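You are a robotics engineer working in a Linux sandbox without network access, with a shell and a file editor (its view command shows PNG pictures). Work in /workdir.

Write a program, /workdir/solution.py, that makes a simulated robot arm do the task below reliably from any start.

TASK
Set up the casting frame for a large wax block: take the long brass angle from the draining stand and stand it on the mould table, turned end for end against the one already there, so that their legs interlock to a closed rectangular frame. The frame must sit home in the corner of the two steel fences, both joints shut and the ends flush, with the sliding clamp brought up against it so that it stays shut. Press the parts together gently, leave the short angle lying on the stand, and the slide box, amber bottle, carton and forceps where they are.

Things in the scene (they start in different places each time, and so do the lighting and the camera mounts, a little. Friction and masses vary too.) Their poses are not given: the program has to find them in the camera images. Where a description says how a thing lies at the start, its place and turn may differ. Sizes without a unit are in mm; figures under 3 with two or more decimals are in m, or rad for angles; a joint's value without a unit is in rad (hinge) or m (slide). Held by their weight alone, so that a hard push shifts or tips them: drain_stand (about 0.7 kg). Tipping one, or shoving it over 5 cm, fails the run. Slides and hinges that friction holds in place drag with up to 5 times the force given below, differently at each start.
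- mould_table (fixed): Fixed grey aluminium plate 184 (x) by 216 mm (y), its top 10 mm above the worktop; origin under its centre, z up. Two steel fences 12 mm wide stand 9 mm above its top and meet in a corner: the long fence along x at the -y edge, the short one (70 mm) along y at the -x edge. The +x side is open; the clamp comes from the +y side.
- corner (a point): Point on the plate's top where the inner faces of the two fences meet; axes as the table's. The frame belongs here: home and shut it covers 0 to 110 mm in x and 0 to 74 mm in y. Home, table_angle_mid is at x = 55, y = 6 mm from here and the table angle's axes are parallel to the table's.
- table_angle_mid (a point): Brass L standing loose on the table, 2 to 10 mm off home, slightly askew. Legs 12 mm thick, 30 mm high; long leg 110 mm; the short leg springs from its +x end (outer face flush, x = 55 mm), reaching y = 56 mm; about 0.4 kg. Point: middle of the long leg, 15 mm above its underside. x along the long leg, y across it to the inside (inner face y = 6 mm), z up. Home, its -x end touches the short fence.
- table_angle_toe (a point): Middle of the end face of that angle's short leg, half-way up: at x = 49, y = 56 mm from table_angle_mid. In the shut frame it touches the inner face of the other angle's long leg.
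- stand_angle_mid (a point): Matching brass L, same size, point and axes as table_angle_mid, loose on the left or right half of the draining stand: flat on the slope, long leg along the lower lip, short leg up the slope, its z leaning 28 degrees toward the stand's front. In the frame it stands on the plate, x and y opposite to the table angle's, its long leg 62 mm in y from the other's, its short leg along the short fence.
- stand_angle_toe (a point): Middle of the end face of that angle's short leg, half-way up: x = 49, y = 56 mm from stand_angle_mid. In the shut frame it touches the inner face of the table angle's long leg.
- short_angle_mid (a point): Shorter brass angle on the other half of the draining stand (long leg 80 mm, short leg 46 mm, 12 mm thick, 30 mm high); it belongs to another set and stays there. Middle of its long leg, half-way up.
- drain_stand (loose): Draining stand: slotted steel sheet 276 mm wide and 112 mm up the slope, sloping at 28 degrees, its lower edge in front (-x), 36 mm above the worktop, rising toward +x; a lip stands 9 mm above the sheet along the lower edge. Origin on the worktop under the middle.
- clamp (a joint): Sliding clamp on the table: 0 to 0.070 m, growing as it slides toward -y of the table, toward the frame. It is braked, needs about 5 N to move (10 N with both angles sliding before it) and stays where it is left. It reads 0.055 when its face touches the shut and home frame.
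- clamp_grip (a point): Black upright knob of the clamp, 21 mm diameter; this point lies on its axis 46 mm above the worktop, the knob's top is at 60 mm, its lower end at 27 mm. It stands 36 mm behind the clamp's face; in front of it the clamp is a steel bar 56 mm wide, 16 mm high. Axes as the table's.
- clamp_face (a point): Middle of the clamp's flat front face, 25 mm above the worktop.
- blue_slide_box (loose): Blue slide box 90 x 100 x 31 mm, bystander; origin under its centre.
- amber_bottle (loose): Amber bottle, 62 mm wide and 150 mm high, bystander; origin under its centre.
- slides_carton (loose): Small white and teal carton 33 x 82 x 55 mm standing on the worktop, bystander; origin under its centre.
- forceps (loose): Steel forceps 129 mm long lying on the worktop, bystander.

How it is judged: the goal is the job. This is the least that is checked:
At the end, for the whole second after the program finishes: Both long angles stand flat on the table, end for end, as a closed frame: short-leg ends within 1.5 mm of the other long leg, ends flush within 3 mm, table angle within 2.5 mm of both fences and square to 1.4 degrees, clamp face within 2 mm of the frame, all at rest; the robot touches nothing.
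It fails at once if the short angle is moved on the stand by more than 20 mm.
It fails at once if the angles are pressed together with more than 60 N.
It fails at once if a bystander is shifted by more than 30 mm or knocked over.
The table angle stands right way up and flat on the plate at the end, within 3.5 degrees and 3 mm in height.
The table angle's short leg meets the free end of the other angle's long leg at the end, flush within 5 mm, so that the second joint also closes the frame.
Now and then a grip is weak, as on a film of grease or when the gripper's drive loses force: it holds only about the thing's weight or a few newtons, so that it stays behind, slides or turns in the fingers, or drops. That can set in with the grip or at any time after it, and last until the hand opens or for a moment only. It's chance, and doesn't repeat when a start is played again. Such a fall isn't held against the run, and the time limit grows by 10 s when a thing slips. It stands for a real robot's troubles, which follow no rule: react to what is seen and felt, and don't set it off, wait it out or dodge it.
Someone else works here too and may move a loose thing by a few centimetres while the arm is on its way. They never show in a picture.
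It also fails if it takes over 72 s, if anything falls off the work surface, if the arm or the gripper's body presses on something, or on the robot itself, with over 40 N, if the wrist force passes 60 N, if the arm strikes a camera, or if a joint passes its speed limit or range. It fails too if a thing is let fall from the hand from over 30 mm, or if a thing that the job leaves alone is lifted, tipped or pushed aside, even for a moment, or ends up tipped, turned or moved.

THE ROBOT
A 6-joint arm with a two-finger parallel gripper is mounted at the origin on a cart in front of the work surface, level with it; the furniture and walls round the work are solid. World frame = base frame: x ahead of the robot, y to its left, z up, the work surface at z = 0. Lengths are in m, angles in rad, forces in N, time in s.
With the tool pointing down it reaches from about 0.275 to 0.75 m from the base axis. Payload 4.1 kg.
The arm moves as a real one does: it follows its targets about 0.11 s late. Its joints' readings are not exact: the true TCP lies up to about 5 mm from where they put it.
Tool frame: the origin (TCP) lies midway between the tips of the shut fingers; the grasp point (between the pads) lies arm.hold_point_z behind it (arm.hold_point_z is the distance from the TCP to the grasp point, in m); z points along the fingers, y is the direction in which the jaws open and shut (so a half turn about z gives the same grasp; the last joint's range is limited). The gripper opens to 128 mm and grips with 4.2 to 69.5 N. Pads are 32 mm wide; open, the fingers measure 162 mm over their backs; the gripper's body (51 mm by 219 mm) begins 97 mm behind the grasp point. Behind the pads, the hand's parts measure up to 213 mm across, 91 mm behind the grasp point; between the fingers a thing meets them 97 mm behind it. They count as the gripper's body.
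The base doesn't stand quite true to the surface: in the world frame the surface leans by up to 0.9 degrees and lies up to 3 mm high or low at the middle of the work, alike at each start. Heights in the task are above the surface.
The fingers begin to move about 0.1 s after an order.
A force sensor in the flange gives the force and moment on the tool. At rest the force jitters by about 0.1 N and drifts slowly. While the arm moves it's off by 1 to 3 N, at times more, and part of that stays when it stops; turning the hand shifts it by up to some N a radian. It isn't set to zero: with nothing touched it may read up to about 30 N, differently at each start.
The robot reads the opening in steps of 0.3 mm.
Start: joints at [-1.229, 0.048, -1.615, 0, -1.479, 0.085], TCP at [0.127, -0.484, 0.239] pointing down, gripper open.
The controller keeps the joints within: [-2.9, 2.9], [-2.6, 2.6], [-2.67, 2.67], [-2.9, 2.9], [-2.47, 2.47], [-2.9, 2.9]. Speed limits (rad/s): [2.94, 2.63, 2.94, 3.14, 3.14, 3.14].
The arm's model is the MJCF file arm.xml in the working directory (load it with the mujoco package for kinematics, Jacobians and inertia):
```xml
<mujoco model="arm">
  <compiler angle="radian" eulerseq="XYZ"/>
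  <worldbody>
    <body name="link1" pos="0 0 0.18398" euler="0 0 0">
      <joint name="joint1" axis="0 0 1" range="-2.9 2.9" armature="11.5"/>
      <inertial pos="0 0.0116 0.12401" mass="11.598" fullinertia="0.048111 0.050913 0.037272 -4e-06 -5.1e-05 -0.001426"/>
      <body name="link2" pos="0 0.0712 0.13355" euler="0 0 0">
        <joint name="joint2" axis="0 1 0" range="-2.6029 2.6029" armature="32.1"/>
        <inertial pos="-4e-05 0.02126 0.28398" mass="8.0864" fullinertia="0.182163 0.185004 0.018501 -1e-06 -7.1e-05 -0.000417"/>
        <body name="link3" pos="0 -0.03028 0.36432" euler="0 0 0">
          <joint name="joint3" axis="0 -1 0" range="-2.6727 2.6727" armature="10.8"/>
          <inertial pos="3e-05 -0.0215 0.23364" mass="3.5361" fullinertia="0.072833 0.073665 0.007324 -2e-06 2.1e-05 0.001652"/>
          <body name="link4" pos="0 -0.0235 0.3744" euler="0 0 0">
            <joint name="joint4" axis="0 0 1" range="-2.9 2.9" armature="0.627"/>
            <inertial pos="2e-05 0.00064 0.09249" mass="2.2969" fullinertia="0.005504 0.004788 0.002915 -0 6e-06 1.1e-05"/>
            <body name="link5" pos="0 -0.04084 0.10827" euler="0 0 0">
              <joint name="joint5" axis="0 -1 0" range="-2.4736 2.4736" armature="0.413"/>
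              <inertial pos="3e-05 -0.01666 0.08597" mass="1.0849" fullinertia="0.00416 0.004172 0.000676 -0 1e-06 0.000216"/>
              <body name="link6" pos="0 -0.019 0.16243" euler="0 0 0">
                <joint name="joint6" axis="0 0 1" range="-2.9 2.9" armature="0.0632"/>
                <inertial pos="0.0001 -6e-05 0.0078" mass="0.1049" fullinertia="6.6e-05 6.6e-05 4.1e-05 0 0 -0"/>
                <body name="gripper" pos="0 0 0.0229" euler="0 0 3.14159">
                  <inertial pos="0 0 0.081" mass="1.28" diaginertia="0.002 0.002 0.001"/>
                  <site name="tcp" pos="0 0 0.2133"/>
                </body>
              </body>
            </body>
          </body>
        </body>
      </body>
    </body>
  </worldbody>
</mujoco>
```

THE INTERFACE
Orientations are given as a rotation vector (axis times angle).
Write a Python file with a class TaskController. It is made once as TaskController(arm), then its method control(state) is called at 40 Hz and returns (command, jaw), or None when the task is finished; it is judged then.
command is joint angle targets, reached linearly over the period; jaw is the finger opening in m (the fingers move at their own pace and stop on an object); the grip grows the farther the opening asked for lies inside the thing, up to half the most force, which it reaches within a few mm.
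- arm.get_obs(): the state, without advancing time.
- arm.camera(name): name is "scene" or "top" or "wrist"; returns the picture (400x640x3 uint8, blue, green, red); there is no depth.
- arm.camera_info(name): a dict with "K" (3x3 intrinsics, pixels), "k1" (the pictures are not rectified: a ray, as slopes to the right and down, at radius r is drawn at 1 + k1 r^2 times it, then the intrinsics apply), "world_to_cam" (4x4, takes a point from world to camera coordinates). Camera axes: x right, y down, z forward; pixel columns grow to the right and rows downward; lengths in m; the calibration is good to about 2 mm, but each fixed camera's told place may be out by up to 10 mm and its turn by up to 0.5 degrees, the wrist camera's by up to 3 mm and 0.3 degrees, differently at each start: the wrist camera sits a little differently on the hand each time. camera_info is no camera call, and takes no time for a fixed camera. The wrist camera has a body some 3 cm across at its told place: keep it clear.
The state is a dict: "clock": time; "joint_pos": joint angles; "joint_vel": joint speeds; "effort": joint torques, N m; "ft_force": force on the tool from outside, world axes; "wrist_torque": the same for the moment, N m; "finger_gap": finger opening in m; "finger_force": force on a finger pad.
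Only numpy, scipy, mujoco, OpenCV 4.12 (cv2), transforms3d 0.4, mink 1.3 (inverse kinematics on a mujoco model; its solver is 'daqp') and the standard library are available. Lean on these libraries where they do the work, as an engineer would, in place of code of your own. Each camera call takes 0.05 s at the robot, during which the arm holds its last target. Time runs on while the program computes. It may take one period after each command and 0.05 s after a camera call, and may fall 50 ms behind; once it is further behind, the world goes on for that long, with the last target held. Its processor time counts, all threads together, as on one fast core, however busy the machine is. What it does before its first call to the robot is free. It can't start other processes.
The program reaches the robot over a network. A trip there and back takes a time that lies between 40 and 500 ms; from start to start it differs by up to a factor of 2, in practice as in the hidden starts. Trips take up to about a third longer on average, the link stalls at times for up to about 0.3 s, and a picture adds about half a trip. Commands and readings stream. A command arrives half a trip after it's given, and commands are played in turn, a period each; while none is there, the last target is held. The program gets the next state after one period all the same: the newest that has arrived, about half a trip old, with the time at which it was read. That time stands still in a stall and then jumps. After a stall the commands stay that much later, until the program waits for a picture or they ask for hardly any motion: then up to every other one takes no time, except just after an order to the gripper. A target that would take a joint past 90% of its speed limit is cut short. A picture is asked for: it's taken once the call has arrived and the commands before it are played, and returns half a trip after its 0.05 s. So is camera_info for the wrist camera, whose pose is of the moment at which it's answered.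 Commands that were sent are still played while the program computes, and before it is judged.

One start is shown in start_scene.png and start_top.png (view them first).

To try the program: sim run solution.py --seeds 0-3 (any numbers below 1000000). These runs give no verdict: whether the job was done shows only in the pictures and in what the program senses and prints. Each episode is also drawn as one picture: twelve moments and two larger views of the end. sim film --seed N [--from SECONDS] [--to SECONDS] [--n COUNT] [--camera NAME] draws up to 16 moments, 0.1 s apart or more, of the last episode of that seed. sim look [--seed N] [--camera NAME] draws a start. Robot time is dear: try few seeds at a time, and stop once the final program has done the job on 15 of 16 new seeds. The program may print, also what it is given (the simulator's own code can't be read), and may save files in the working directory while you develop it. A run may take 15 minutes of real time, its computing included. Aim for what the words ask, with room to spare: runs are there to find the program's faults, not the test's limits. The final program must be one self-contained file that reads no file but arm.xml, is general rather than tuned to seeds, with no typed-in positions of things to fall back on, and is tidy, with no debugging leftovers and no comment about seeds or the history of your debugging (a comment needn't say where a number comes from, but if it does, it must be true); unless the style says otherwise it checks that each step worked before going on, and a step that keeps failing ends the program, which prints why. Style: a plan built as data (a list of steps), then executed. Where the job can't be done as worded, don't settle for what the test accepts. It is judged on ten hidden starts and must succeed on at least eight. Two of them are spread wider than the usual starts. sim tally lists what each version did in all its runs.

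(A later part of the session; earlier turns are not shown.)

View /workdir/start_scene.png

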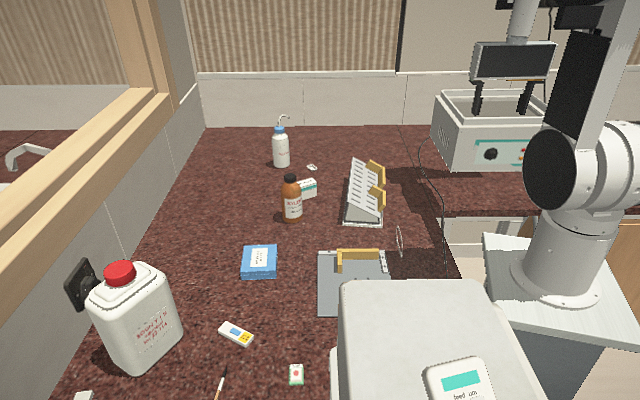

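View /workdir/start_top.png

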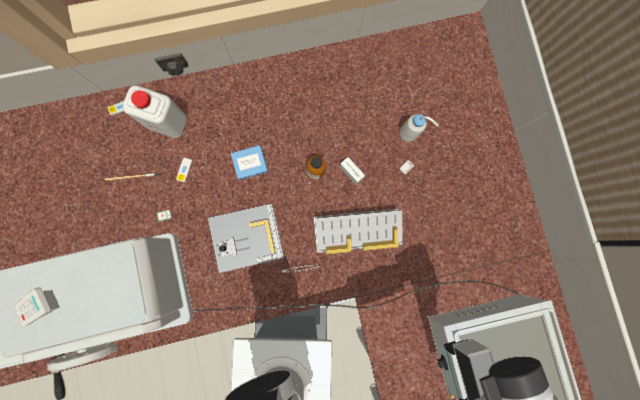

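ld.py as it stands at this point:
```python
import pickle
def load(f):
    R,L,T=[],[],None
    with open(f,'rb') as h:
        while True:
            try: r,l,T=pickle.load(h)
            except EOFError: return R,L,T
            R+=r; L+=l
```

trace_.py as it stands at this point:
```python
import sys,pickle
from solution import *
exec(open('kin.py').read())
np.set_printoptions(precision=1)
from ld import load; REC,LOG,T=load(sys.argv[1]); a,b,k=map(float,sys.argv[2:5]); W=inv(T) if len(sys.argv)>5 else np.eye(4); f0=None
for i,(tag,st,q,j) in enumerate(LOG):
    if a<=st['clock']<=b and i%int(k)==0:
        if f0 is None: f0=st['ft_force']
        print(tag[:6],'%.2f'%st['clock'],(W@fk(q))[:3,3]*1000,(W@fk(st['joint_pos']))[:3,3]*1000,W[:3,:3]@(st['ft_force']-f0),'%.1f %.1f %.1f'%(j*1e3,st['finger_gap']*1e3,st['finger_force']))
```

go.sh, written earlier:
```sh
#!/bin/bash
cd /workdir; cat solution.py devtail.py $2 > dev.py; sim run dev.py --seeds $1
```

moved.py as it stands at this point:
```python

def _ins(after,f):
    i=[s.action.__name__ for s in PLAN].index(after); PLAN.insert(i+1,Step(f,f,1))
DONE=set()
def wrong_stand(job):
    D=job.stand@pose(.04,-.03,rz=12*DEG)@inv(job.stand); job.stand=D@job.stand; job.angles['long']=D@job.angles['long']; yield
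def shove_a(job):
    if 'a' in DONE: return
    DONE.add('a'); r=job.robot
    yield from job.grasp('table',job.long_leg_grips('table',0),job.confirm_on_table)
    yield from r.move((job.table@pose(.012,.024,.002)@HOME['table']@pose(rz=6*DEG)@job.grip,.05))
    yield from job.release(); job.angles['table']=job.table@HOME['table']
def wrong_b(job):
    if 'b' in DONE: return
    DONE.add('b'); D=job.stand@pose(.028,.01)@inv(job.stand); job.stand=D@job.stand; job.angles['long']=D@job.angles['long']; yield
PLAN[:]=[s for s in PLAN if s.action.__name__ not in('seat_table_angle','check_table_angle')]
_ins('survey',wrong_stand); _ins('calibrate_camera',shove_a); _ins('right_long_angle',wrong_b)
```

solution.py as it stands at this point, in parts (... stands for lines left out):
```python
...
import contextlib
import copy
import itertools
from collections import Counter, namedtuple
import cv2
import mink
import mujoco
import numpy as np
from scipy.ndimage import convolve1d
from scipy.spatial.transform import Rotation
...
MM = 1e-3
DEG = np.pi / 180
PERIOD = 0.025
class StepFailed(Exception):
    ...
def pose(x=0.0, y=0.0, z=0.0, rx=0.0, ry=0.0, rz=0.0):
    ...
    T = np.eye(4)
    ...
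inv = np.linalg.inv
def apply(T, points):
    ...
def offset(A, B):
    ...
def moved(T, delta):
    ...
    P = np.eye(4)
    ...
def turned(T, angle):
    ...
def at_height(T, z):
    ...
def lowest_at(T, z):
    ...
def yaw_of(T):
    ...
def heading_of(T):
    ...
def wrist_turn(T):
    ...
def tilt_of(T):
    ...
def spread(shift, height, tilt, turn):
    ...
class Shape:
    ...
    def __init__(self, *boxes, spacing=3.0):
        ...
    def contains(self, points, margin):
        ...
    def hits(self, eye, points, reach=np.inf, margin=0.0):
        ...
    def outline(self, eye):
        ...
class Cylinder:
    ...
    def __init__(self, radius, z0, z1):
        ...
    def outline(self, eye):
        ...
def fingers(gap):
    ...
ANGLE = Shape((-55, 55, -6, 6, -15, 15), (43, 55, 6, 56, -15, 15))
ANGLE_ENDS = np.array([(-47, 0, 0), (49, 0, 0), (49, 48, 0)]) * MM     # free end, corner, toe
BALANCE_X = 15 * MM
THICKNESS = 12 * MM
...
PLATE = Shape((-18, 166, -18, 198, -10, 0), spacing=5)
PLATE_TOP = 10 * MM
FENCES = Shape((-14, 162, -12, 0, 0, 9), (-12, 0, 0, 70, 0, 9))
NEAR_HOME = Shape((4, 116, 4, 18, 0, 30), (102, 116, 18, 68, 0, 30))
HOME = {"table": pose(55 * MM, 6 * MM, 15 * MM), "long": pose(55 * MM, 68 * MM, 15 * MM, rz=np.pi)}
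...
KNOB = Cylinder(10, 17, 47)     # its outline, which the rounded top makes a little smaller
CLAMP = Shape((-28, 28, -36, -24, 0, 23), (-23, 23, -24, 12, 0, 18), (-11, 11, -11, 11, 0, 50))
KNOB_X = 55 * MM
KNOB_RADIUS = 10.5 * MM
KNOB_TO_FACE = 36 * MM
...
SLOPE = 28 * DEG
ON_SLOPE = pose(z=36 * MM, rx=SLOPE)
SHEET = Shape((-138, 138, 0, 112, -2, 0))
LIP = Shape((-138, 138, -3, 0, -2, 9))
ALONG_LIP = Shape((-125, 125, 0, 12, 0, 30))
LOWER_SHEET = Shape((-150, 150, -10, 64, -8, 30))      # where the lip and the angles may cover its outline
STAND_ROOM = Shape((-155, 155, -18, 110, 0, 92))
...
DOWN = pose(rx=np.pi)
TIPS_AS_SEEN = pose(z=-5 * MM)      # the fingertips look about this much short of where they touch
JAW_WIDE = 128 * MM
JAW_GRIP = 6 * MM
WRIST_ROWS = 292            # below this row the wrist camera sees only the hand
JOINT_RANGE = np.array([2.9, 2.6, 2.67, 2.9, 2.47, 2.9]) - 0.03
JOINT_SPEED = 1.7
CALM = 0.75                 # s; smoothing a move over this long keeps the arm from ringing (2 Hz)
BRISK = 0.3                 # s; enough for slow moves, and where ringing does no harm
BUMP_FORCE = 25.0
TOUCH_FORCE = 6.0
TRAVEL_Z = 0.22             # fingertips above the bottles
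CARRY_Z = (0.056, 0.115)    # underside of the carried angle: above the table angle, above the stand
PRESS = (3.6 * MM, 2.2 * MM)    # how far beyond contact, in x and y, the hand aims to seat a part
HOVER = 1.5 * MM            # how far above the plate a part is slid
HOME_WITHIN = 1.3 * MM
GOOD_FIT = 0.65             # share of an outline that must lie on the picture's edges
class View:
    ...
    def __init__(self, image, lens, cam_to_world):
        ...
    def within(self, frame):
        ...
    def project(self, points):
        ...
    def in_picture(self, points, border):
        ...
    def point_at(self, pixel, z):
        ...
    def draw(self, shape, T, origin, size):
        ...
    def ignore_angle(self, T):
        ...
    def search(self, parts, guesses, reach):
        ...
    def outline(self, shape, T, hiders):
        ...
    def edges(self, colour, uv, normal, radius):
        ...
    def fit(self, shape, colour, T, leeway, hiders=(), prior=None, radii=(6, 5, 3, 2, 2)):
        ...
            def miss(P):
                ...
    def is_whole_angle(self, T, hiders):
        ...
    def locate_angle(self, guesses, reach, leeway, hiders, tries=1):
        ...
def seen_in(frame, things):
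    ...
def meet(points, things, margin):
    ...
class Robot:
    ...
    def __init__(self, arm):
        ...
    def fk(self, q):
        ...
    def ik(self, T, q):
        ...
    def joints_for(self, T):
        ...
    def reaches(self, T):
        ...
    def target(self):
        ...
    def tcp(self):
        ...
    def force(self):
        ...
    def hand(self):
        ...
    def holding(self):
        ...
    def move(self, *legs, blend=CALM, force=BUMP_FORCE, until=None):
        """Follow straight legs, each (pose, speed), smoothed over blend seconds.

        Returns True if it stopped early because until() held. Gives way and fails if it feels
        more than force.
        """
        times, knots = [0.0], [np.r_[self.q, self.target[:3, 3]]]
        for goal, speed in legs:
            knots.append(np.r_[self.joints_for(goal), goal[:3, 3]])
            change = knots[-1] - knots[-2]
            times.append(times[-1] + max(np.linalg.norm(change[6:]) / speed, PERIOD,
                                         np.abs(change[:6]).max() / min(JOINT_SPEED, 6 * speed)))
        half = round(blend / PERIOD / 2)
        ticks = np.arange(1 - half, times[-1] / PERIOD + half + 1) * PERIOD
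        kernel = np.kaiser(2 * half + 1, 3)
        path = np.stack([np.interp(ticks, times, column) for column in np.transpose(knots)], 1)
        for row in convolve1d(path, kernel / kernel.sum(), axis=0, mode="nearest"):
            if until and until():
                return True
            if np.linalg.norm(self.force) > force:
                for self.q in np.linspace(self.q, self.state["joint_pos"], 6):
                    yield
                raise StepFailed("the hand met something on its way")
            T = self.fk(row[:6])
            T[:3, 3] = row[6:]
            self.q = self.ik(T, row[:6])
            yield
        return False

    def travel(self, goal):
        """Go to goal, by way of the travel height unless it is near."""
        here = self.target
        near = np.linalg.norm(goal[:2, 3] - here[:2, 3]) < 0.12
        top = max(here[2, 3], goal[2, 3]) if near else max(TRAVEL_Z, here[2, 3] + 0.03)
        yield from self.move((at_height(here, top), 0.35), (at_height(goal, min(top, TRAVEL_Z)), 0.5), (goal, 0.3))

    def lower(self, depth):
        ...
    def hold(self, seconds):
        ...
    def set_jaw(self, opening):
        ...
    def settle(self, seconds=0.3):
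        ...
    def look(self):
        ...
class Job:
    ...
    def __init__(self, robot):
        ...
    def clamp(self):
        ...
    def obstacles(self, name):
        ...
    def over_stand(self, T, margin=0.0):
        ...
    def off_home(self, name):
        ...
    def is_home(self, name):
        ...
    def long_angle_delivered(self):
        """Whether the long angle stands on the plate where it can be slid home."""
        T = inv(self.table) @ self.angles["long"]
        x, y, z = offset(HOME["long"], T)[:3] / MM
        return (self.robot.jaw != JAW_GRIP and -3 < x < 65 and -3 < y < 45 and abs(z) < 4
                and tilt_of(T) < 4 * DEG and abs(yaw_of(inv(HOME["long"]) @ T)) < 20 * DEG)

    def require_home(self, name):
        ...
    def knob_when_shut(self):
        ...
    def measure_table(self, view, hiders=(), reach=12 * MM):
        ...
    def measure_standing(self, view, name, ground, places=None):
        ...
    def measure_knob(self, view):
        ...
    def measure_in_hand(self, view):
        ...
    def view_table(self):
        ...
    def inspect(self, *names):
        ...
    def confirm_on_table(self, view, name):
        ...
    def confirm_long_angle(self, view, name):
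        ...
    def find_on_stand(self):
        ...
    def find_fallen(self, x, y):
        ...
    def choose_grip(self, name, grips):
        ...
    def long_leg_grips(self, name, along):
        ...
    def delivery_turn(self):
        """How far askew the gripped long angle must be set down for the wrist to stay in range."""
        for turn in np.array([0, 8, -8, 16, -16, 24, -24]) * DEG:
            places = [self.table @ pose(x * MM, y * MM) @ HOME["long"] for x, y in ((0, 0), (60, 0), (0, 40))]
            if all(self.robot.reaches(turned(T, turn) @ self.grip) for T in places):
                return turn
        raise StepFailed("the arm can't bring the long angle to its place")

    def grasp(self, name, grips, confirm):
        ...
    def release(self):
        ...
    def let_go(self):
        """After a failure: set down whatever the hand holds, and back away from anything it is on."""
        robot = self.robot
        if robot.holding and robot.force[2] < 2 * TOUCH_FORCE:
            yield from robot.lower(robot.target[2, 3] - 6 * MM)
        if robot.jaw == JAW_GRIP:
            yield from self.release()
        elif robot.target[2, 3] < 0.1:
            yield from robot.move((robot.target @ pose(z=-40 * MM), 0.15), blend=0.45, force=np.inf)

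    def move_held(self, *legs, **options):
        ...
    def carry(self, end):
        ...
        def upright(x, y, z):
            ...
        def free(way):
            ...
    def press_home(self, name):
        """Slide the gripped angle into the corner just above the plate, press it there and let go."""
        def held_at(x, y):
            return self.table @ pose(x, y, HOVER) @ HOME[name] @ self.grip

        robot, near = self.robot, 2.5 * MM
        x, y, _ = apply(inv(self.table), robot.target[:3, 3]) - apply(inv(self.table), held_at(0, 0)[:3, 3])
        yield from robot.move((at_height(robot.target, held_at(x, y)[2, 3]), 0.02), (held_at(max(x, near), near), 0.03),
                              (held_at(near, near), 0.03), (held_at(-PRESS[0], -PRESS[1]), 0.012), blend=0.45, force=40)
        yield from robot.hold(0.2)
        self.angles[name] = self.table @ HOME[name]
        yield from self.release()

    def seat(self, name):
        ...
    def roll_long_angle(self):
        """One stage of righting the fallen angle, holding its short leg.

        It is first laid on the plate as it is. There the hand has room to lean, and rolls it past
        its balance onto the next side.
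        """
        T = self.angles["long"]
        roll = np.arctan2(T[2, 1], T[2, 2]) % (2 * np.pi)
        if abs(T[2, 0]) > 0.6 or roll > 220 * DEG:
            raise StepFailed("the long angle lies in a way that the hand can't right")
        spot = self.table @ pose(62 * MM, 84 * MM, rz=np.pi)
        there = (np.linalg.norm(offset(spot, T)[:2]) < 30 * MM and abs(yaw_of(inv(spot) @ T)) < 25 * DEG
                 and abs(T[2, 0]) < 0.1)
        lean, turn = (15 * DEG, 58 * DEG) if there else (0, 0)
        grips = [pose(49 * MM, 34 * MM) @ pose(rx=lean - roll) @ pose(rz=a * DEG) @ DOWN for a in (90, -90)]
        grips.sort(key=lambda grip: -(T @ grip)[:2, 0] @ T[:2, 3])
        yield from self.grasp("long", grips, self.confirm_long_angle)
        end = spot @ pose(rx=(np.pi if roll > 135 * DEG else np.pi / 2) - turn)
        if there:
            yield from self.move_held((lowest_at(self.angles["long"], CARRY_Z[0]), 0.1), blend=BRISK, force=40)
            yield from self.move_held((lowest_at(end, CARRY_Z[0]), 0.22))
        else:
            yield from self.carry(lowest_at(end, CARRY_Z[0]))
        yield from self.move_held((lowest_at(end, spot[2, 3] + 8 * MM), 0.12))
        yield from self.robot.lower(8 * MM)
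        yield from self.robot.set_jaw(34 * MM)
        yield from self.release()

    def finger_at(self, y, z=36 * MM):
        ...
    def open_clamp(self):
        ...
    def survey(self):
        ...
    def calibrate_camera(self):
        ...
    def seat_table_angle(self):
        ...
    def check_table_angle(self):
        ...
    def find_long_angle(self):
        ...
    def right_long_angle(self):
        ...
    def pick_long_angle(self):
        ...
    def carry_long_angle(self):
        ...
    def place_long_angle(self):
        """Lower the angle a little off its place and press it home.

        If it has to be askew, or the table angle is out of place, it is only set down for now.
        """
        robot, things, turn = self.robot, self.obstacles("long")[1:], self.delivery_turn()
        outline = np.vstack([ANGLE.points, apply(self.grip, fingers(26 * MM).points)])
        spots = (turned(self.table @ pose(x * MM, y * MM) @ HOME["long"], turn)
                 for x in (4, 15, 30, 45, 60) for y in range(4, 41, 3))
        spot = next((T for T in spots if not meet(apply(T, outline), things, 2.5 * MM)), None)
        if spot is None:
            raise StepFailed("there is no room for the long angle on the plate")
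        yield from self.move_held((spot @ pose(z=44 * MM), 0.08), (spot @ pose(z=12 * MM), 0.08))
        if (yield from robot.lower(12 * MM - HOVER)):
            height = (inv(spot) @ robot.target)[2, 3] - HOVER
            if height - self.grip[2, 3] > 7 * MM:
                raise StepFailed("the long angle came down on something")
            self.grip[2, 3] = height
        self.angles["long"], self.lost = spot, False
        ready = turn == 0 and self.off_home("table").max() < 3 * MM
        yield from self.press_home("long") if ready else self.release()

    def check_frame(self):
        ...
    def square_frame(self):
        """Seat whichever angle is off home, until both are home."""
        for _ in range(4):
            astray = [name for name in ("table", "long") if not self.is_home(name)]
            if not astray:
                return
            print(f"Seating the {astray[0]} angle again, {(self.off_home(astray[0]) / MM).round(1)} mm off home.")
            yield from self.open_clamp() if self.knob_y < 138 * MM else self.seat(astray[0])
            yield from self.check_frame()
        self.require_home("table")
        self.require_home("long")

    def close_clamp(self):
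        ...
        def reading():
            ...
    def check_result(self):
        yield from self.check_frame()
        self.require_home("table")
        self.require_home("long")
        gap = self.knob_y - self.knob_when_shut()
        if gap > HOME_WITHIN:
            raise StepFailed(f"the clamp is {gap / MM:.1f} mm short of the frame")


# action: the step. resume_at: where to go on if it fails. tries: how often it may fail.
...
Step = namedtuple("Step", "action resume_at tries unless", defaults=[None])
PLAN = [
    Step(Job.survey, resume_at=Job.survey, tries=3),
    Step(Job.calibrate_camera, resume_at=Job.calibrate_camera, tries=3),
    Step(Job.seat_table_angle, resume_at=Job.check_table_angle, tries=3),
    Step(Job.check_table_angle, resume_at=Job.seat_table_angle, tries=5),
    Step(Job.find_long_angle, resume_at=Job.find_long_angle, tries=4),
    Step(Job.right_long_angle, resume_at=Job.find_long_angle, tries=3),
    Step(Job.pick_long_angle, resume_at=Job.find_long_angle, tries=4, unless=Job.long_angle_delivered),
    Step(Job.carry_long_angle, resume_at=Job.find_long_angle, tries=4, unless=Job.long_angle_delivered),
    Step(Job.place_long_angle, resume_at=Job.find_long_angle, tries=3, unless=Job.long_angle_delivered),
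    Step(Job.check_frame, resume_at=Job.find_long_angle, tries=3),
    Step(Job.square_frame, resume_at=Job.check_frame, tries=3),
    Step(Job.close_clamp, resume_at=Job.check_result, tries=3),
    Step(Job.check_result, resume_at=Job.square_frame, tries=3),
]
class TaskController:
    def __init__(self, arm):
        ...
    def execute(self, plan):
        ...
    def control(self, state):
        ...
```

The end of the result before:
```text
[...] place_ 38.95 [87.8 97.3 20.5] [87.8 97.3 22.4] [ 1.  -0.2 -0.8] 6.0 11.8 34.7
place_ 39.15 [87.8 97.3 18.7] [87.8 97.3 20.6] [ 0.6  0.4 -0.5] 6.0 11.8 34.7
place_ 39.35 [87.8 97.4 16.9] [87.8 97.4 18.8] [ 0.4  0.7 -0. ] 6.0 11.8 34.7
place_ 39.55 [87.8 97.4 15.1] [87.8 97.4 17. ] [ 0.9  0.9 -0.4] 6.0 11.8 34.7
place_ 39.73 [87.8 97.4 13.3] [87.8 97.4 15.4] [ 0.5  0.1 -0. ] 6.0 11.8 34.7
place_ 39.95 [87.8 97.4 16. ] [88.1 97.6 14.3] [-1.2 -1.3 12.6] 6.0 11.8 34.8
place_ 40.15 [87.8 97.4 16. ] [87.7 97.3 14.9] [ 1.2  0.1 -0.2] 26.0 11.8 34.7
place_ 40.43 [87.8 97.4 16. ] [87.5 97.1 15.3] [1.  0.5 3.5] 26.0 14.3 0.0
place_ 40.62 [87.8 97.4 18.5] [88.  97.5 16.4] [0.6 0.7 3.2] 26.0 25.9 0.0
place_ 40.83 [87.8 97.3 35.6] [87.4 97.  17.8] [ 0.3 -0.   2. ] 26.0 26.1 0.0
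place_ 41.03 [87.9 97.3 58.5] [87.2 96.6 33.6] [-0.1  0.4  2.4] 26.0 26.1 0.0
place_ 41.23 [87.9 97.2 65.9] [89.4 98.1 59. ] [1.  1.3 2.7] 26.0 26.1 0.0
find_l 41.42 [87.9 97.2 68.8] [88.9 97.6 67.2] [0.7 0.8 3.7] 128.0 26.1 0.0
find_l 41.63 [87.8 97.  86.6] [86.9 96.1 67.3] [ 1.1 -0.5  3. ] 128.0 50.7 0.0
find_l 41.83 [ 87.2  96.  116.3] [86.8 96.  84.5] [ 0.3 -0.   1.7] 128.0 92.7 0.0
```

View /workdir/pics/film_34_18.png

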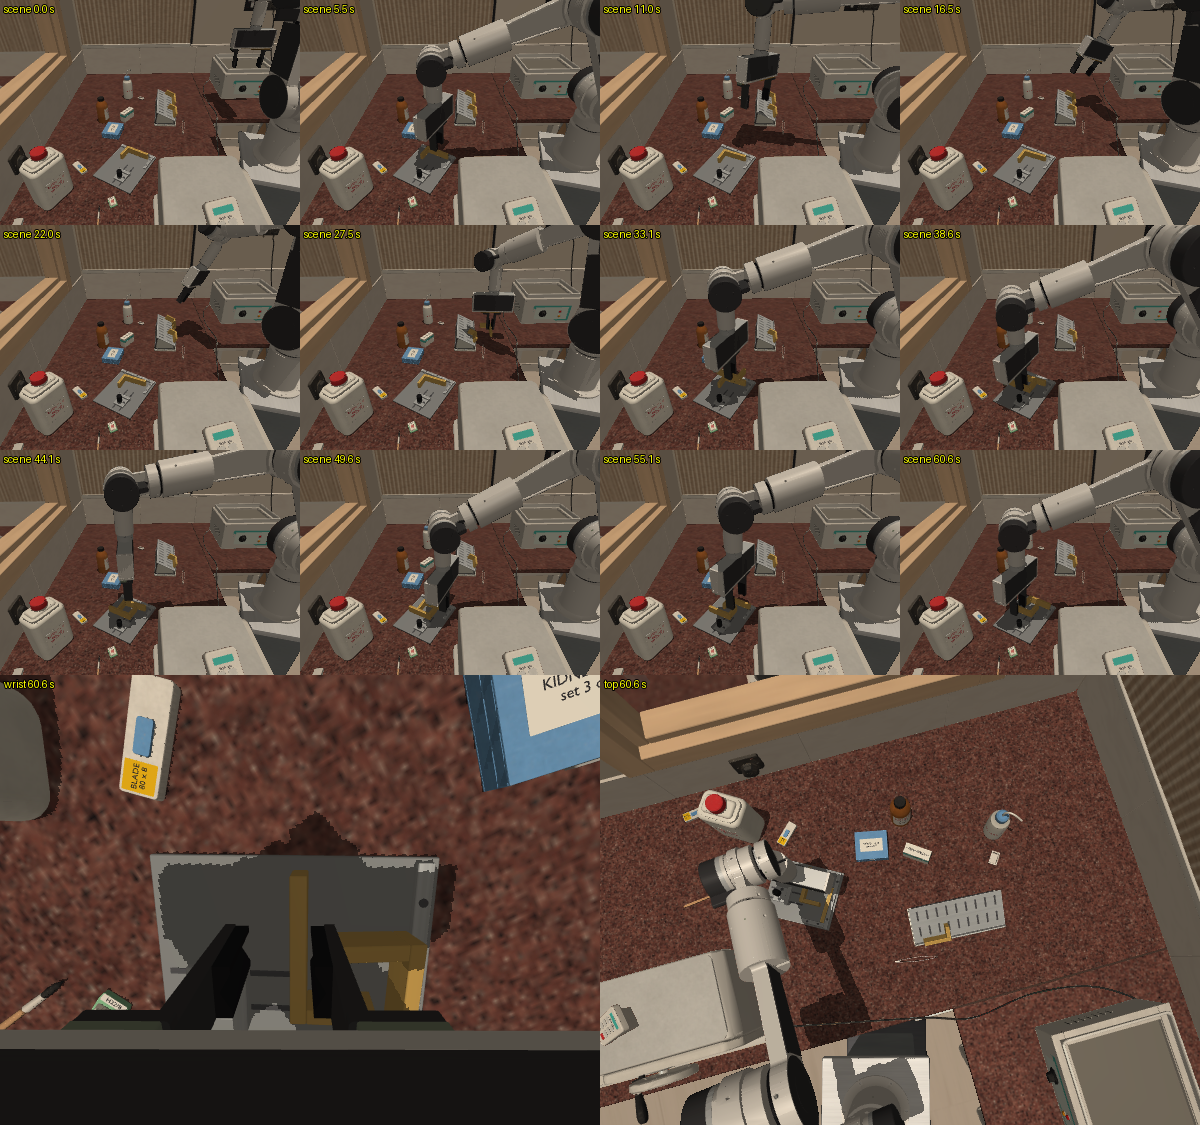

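```bash
cd /workdir && python - <<'E'
s=open('solution.py').read()
def rep(a,b):
    global s
    assert s.count(a)==1,a
    s=s.replace(a,b)
rep("""                for self.q in np.linspace(self.q, self.state["joint_pos"], 6):
                    yield
                raise StepFailed("the hand met something on its way")
""","""                yield from self.give_way()
                raise StepFailed("the hand met something on its way")
""")
rep('''    def travel(self, goal):
''','''    def give_way(self):
        """Back off quickly from whatever presses on the hand."""
        away = pose(*(5 * MM * self.force / np.linalg.norm(self.force))) @ self.tcp
        for self.q in np.linspace(self.q, self.ik(away, self.q), 6):
            yield
        yield from self.settle()

    def travel(self, goal):
''')
rep("""        if robot.holding and robot.force[2] < 2 * TOUCH_FORCE:
            yield from robot.lower(robot.target[2, 3] - 6 * MM)
""","""        if robot.holding and robot.force[2] < 2 * TOUCH_FORCE:
            with contextlib.suppress(StepFailed):
                yield from robot.lower(robot.target[2, 3] - 6 * MM)
""")
rep("""        x, y, _ = apply(inv(self.table), robot.target[:3, 3]) - apply(inv(self.table), held_at(0, 0)[:3, 3])
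        yield from robot.move((at_height(robot.target, held_at(x, y)[2, 3]), 0.02), (held_at(max(x, near), near), 0.03),
                              (held_at(near, near), 0.03), (held_at(-PRESS[0], -PRESS[1]), 0.012), blend=0.45, force=40)
""","""        hand = apply(inv(self.table), robot.target[:3, 3])
        x, y, _ = hand - apply(inv(self.table), held_at(0, 0)[:3, 3])
        lane = 19 * MM if name == "long" and hand[0] > 75 * MM else near    # a finger must pass the other's toe
        yield from robot.move((at_height(robot.target, held_at(x, y)[2, 3]), 0.02),
                              *[(held_at(*at), 0.03) for at in ((max(x, near), lane), (near, lane), (near, near))],
                              (held_at(-PRESS[0], -PRESS[1]), 0.012), blend=0.45, force=40)
""")
rep("-3 < x < 65 and -3 < y < 45","-3 < x < 80 and -3 < y < 50")
rep("((0, 0), (60, 0), (0, 40))]","((0, 0), (75, 0), (0, 45))]")
rep("for x in (4, 15, 30, 45, 60) for y in range(4, 41, 3))","for x in (4, 15, 30, 45, 60, 75) for y in range(4, 47, 3))")
open('solution.py','w').write(s)
E
sed "s/^_ins('survey',wrong_stand); _ins('calibrate_camera',shove_a); _ins('right_long_angle',wrong_b)/_ins('calibrate_camera',shove_a)/" moved.py > moved2.py; tail -1 moved2.py; ./go.sh 18 moved2.py
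```

```text
_ins('calibrate_camera',shove_a)
seed 18: ran (67.78 s, 1.32 s of it while the program computed)
  peaks (forces smoothed over 0.04 s; joint_speed as a share of its limit): {'wrist_N': 25.1, 'joint_speed': 0.56}
  printed:
      log /workdir/d/r_93446174554.pkl
      [3.9] calibrate_camera fingers [-0.66 -0.34 -5.47  0.09] table [549.58 153.02  10.46  -0.32  -0.11 -14.94] A [65.26 10.1   0.47] knob 160.2 f0.72 p1.00 k1.00 a0.99
      [13.2] find_long_angle B [ 521.53 -327.05   56.08   27.98   -0.    -78.83] on sheet [66.86  5.99 14.89 -0.14] stand moved [17.2  -5.84  4.06  1.29] s1.00 s1.00 s0.85 a1.00 a0.42
      [18.8] pick_long_angle B [ 522.12 -323.63   56.     27.98    0.05  -78.53] on sheet [63.63  7.05 14.23  0.11] stand moved [17.2  -5.84  4.06  1.29] a1.00
      [27.5] carry_long_angle inhand [-15.42   0.42   0.32   0.04  -0.15 179.9 ] p0.96 a0.82 a0.99
    27.5 s, place_long_angle: there is no room for the long angle on the plate.
      [37.6] find_long_angle B [670.86 220.43  23.71   0.55  -1.65 164.93] on sheet [-440.82  214.84 -132.47 -119.74] stand moved [17.2  -5.84  4.06  1.29] a1.00 a0.97 a0.61 a0.63 a0.60 a0.61 a0.63 a0.97 a0.97 a1.00
      [39.5] check_frame A [67.47 29.94  5.94] B [100.14  97.69   0.07] knob 160.2 p1.00 k1.00 a1.00 a1.00
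    Seating the table angle again, [13.4 29.7] mm off home.
    Seating the long angle again, [45.4 29.9] mm off home.
      [66.4] check_result A [55.38  5.75  0.  ] B [55.12 67.97 -0.04] knob 110.5 p1.00 k1.00 a1.00 a1.00
    66.4 s: the frame is home, shut and clamped.
seed 18 drawn, picture: /workdir/pics/film_35_18.png
1 run
```

```bash
cd /workdir && python - <<'E'
s=open('solution.py').read()
def rep(a,b):
    global s
    assert s.count(a)==1,a
    s=s.replace(b if 0 else a,b)
rep("-3 < x < 80 and -3 < y < 50","-3 < x < 65 and -3 < y < 45")
rep("((0, 0), (75, 0), (0, 45))]","((0, 0), (60, 0), (0, 40))]")
rep("for x in (4, 15, 30, 45, 60, 75) for y in range(4, 47, 3))","for x in (4, 15, 30, 45, 60) for y in range(4, 41, 3))")
open('solution.py','w').write(s)
from ld import load
R,L,T=load('d/r_75608740013.pkl')
c=[i for i,l in enumerate(L) if l[0]=='carry_long_angle']
for i in range(c[0]+44,c[0]+66,2): print((i-c[0])/40,L[i][3],L[i][1]['finger_gap'])
E
echo 1.25 > drop_at; ./go.sh 16 drop.py
```

```text
1.1 0.006 0.011776
1.15 0.006 0.011776
1.2 0.006 0.011776
1.25 0.006 0.011776
1.3 0.006 0.011776
1.35 0.006 0.011776
1.4 0.006 0.011776
1.45 0.006 0.012544
1.5 0.006 0.013056
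1.55 0.006 0.013312
1.6 0.006 0.013568
seed 16: ran (68.47 s, 1.53 s of it while the program computed)
  peaks (forces smoothed over 0.04 s; joint_speed as a share of its limit): {'wrist_N': 19.21, 'joint_speed': 0.55}
  printed:
      log /workdir/d/r_94050864602.pkl
      [3.6] calibrate_camera fingers [-0.65 -1.16 -4.97  0.06] table [499.   102.75  10.54  -0.3    0.16  -5.79] A [62.6   8.07  1.73] knob 165.4 f0.71 p0.99 k0.97 a0.99
      [11.3] check_table_angle A [55.48  5.92  0.15] p1.00 k1.00 a1.00
      [14.4] find_long_angle B [593.51 -95.21  55.53  28.    -0.01 -86.15] on sheet [-73.32   6.32  14.85  -0.19] stand moved [3.41 3.15 3.56 4.02] s1.00 s0.88 s0.83 a1.00 a0.54
      [18.4] pick_long_angle B [593.54 -94.59  54.95  27.91  -0.   -86.11] on sheet [-73.94   6.11  14.29  -0.16] stand moved [3.41 3.15 3.56 4.02] a0.98
      DROP after 1.25
      [20.1] carry_long_angle inhand [15.08  0.    0.27  0.    0.    0.  ] a0.98
    20.1 s, carry_long_angle: the long angle slipped out of the hand.
      [23.3] find_long_angle B [518.91 -99.49  10.57  89.62  -0.87 -87.11] on sheet [-74.35 -80.76  10.33  -0.62] stand moved [3.41 3.15 3.56 4.02] a1.00 a0.81 a0.72 a0.70 a0.68 a0.63 a1.00 a0.65 a1.00
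      [51.7] check_frame A [55.1   5.98  0.11] B [61.25 68.77  0.47] knob 165.0 p0.99 k0.94 a1.00 a1.00
    Seating the long angle again, [6.7 1.2] mm off home.
      [67.1] check_result A [55.3   5.92  0.09] B [54.92 68.38  0.07] knob 110.8 p1.00 k1.00 a1.00 a0.87
    67.1 s: the frame is home, shut and clamped.
seed 16 drawn, picture: /workdir/pics/film_36_16.png
1 run
```

```bash
cd /workdir && sim film --seed 16 --from 37 --to 50 --n 12 --camera scene; python trace_.py d/r_94050864602.pkl 20 52 20 t
```

```text
picture: /workdir/pics/part_5_16.png
carry_ 20.18 [  33.8 -167.1   59.6] [  35.6 -175.3   58.7] [0. 0. 0.] 26.0 6.1 0.0
carry_ 20.68 [  33.6 -167.2   79.2] [  32.7 -167.9   61.4] [ 0.6 -2.7  0.8] 26.0 26.1 0.0
find_l 21.18 [  33.3 -167.4  109.8] [  35.6 -167.4  110.2] [-0.2 -1.2  2.3] 128.0 26.1 0.0
find_l 21.67 [  27.7 -168.6  137.6] [  31.4 -167.6  120.6] [ 1.2 -0.8  1.3] 128.0 87.6 0.0
find_l 22.18 [   5.3 -172.9  148.5] [  17.3 -170.2  150. ] [ 1.9 -1.   3.2] 128.0 128.0 0.0
find_l 22.68 [  -9.3 -175.7  148.5] [  -5.3 -174.5  149.6] [ 1.8 -4.6  1.6] 128.0 128.0 0.0
right_ 23.18 [  -9.9 -175.8  148.5] [  -9.6 -175.7  149.1] [ 2.3 -4.9  1.2] 34.0 128.0 0.0
right_ 24.16 [  22.  -215.6  134.6] [   1.6 -189.6  147.9] [ 1.2 -4.3  2.5] 34.0 66.6 0.0
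right_ 24.66 [  47.6 -247.    77.6] [  45.2 -244.8   94.7] [ 2.1 -4.6  1.6] 34.0 34.0 0.0
right_ 25.30 [  47.6 -247.    73.4] [  48.  -247.    74.5] [ 1.6 -4.4  1.4] 34.0 34.0 0.0
right_ 25.82 [  47.8 -247.    58.4] [  48.7 -247.    69.3] [ 1.2 -4.2  1. ] 34.0 34.0 0.0
right_ 26.28 [  47.9 -247.    33.4] [  47.4 -247.    41.1] [ 2.5 -5.4  1.6] 34.0 34.0 0.0
right_ 26.82 [  47.9 -247.1   31.1] [  47.9 -247.1   31.4] [ 3.1 -4.   1.9] 6.0 34.0 0.0
right_ 27.38 [  47.9 -247.1   34.6] [  47.8 -247.    31. ] [ 3.  -3.9  2.6] 6.0 11.8 34.7
right_ 27.90 [  47.8 -247.3   73.1] [  48.8 -247.3   59.1] [ 2.4 -4.6 -2.3] 6.0 11.8 34.8
right_ 28.39 [  47.5 -245.9   85.4] [  48.5 -247.4   86.3] [ 2.1 -4.5 -3. ] 6.0 11.8 34.8
right_ 28.90 [  41.8 -196.    84.8] [  44.4 -226.7   84.5] [ 2.4 -5.4 -3.8] 6.0 11.8 34.8
right_ 29.39 [  32.2 -103.7   85.2] [  35.8 -142.6   84.9] [-1.7 -7.7 -2.3] 6.0 11.8 34.8
right_ 29.89 [ 22.5 -10.8  85.7] [ 25.9 -49.6  85.5] [ 1.6 -5.4 -1.1] 6.0 11.8 34.8
right_ 30.39 [14.3 69.  86.1] [16.5 40.3 85.8] [-1.1 -7.7 -1.5] 6.0 11.8 34.8
right_ 30.90 [12.7 83.8 85.8] [12.2 83.5 85.8] [-1.6 -7.2 -2.1] 6.0 11.8 34.8
right_ 31.40 [12.8 83.9 62.7] [13.2 83.9 76.3] [-1.4 -6.2 -1.4] 6.0 11.8 34.8
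right_ 31.90 [12.8 84.  48.3] [12.4 83.7 49. ] [-0.8 -6.7 -2.6] 6.0 11.8 34.8
right_ 32.39 [12.8 84.  44.9] [13.2 84.2 47.4] [-0.8 -7.  -2. ] 6.0 11.8 34.8
right_ 32.89 [12.8 84.  40.7] [12.8 84.1 42.3] [-1.7 -7.3 -1.9] 6.0 11.8 34.8
right_ 33.39 [12.8 84.  40.3] [13.1 84.1 40.4] [-1.2 -6.8  1.3] 34.0 27.6 0.0
right_ 33.90 [12.8 84.2 51.5] [13.  84.  40.5] [-1.  -6.7  1.1] 26.0 26.1 0.0
right_ 34.40 [12.8 84.6 90.3] [15.1 85.6 87.7] [-1.2 -5.6  2.6] 26.0 26.1 0.0
right_ 34.89 [ 12.9  83.6 121.7] [11.  83.5 97.9] [-2.5 -6.1  1.5] 128.0 73.5 0.0
right_ 35.39 [ 13.6  76.6 149.8] [ 12.8  81.9 140.7] [ 0.1 -6.3 -0.7] 128.0 128.0 0.0
right_ 35.90 [ 14.6  67.8 149.8] [ 13.8  73.3 150.4] [ 1.  -5.2  2.2] 128.0 128.0 0.0
right_ 36.39 [ 15.2  63.1 149.8] [ 14.9  65.3 150.6] [ 2.6 -3.   0.2] 128.0 128.0 0.0
right_ 37.31 [ 15.2  63.  149.8] [ 15.2  63.  150. ] [ 1.3 -3.1  1.1] 34.0 128.0 0.0
right_ 37.69 [ 13.7  72.8 149.8] [ 14.8  63.3 149.8] [ 1.4 -3.   2.2] 34.0 78.8 0.0
right_ 38.31 [ 11.3  90.  112.7] [ 13.9  79.1 148.5] [ 0.6 -2.8  2.1] 34.0 34.0 0.0
right_ 38.81 [11.2 91.5 78. ] [10.6 91.2 93.8] [ 0.6 -1.5  0.1] 34.0 34.0 0.0
right_ 39.48 [11.4 90.3 76.3] [11.7 91.6 78.5] [ 0.2 -1.9  0.9] 34.0 34.0 0.0
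right_ 39.90 [12.4 81.  53. ] [12.  86.5 69.1] [ 0.3 -1.8  0.3] 34.0 34.0 0.0
right_ 40.48 [12.7 77.9 39. ] [11.7 78.2 44.6] [ 0.9 -2.2  0.6] 34.0 34.0 0.0
right_ 40.98 [12.7 77.8 38.7] [12.5 78.  38.6] [ 0.4 -2.1  0.6] 6.0 26.9 0.0
right_ 41.62 [12.6 77.7 61.2] [11.2 76.5 42. ] [-1.1 -2.4 -4.4] 6.0 11.8 34.7
right_ 42.11 [12.6 77.6 86.5] [13.9 78.3 86.5] [ 0.4 -1.6 -0.7] 6.0 11.8 34.7
right_ 42.61 [12.6 72.  84.9] [11.  76.9 85.6] [ 0.9 -0.8 -2.6] 6.0 11.8 34.7
right_ 43.11 [12.7 59.6 81.4] [15.2 64.8 82.1] [ 1.3 -1.6  0. ] 6.0 11.8 34.7
right_ 43.61 [12.7 55.  80.1] [10.8 52.7 79. ] [-0.7 -2.2 -0.9] 6.0 11.8 34.7
right_ 44.11 [12.8 55.  66.7] [14.1 54.9 78. ] [-0.6 -1.2 -0.7] 6.0 11.8 34.7
right_ 44.62 [12.8 55.2 42.8] [12.1 55.4 46.9] [-0.8 -1.4  0.1] 6.0 11.8 34.7
right_ 45.12 [12.8 55.2 40.3] [13.2 55.1 43.1] [-0.3 -1.4 -0.5] 6.0 11.8 34.7
right_ 45.62 [12.8 55.2 35.8] [12.7 55.2 38.6] [-0.2 -1.6  0.3] 6.0 11.8 34.7
right_ 46.11 [12.8 55.2 34.3] [12.7 55.2 34.5] [-0.3 -1.4 -0.3] 34.0 11.8 34.7
right_ 46.62 [12.8 53.5 36.1] [12.9 55.4 34.3] [-0.6 -1.6  3.5] 26.0 27.4 0.0
right_ 47.12 [12.8 22.1 69.2] [12.4 37.3 52.9] [ 1.1 -1.7  3.1] 26.0 26.1 0.0
right_ 47.62 [12.8 20.9 90.8] [12.3 20.7 71.7] [ 0.  -0.8  2.3] 128.0 44.0 0.0
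right_ 48.12 [ 13.2  29.6 147.7] [ 12.8  22.6 130.1] [ 0.2 -1.   2.5] 128.0 127.5 0.0
right_ 48.62 [ 14.1  47.6 149.7] [ 14.9  39.4 151.8] [ 1.4 -2.9  2.3] 128.0 128.0 0.0
right_ 49.12 [ 14.8  61.8 149.8] [ 15.1  57.9 151.7] [ 1.6 -2.6  2.4] 128.0 128.0 0.0
right_ 49.62 [ 14.9  63.5 149.8] [ 14.9  64.2 151.5] [ 1.6 -4.1  0.8] 128.0 128.0 0.0
check_ 50.49 [ 14.9  66.7 148.3] [ 15.   63.4 149.6] [ 1.6 -3.9  1.5] 128.0 128.0 0.0
check_ 50.98 [ 14.8  75.  110.8] [ 15.8  72.3 131.2] [ 2.4 -4.4  2. ] 128.0 128.0 0.0
check_ 51.48 [ 14.8  75.3 100.2] [ 14.7  74.9 100.1] [ 2.5 -5.2  1.6] 128.0 128.0 0.0
```

View /workdir/pics/part_5_16.png

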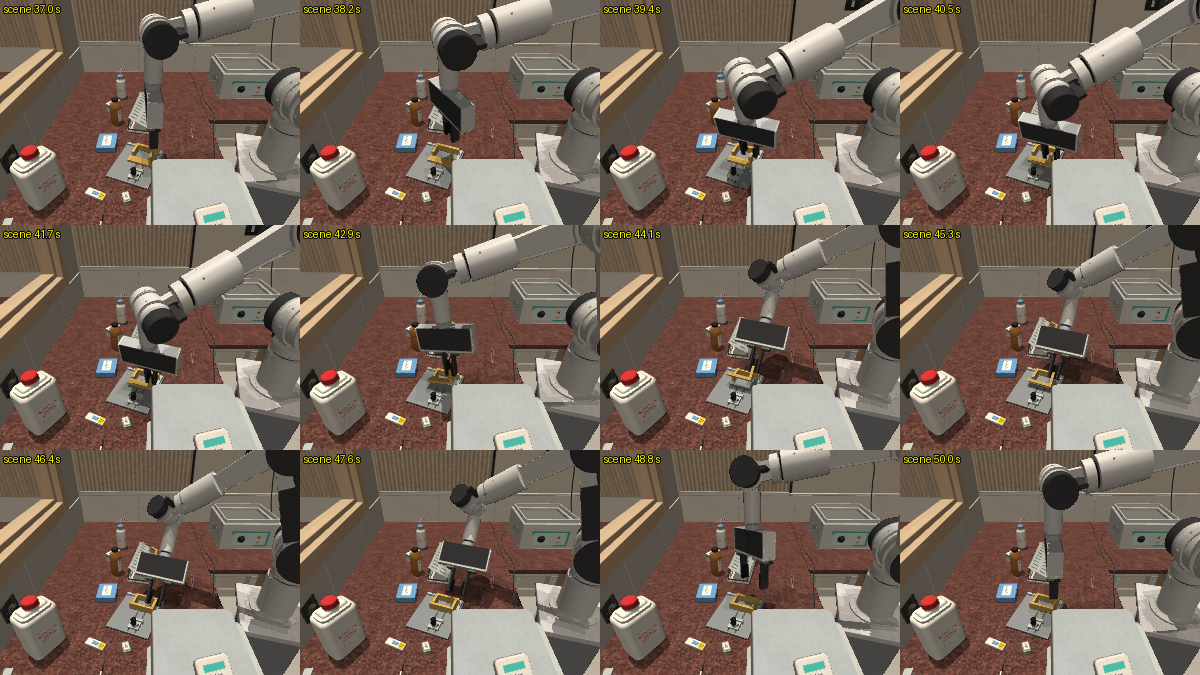

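```bash
cd /workdir && python - <<'E'
s=open('solution.py').read()
def rep(a,b):
    global s
    assert s.count(a)==1,a
    s=s.replace(a,b)
rep("pose(62 * MM, 84 * MM, rz=np.pi)","pose(62 * MM, 90 * MM, rz=np.pi)")
rep('''            raise StepFailed(f"the clamp is {gap / MM:.1f} mm short of the frame")
''','''            raise StepFailed(f"the clamp is {gap / MM:.1f} mm short of the frame")
        worst = max(self.off_home(name).max() for name in HOME)
        print(f"All corners are within {worst / MM:.1f} mm of home; the clamp's gap measures {gap / MM:.1f} mm.")
''')
rep('''            yield from self.open_clamp() if self.knob_y < 138 * MM else self.seat(astray[0])
''','''            yield from (self.open_clamp() if self.knob_y < 138 * MM else self.seat(astray[0]))
''')
rep('''        yield from self.press_home("long") if ready else self.release()
''','''        yield from (self.press_home("long") if ready else self.release())
''')
rep('''        """Seat whichever angle is off home, until both are home."""''','''        """Seat whichever angle is off home, until both are; first open the clamp if it is in the way."""''')
open('solution.py','w').write(s)
import ast,re,collections
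t=ast.parse(s)
names=collections.Counter(re.findall(r'[A-Za-z_]\w*',s))
for n in ast.walk(t):
    if isinstance(n,(ast.FunctionDef,ast.ClassDef)) and names[n.name]<2: print('unused',n.name)
    if isinstance(n,ast.Name) and isinstance(n.ctx,ast.Store) and names[n.id]<2: print('unused',n.id)
    if isinstance(n,ast.alias) and names[n.asname or n.name]<2: print('unused',n.name)
print(max(len(l) for l in s.splitlines()))
E
sim run solution.py --seeds 100-103
```

```text
unused TaskController
120
seed 100: ran (40.66 s, 0.69 s of it while the program computed)
  peaks (forces smoothed over 0.04 s; joint_speed as a share of its limit): {'wrist_N': 17.29, 'joint_speed': 0.54}
  printed:
    All corners are within 0.2 mm of home; the clamp's gap measures 0.5 mm.
    39.2 s: the frame is home, shut and clamped.
seed 101: ran (39.19 s, 0.72 s of it while the program computed)
  peaks (forces smoothed over 0.04 s; joint_speed as a share of its limit): {'wrist_N': 17.02, 'joint_speed': 0.56}
  printed:
    All corners are within 0.4 mm of home; the clamp's gap measures 0.4 mm.
    37.8 s: the frame is home, shut and clamped.
seed 102: ran (41.53 s, 0.78 s of it while the program computed)
  peaks (forces smoothed over 0.04 s; joint_speed as a share of its limit): {'wrist_N': 20.14, 'joint_speed': 0.6}
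  printed:
    All corners are within 0.2 mm of home; the clamp's gap measures 0.5 mm.
    40.1 s: the frame is home, shut and clamped.
seed 103: ran (37.8 s, 0.66 s of it while the program computed)
  peaks (forces smoothed over 0.04 s; joint_speed as a share of its limit): {'wrist_N': 18.35, 'joint_speed': 0.54}
  printed:
    All corners are within 0.2 mm of home; the clamp's gap measures 0.5 mm.
    36.4 s: the frame is home, shut and clamped.
seed 100 drawn, picture: /workdir/pics/film_40_100.png
seed 101 drawn, picture: /workdir/pics/film_40_101.png
seed 102 drawn, picture: /workdir/pics/film_40_102.png
seed 103 drawn, picture: /workdir/pics/film_40_103.png
4 run
```

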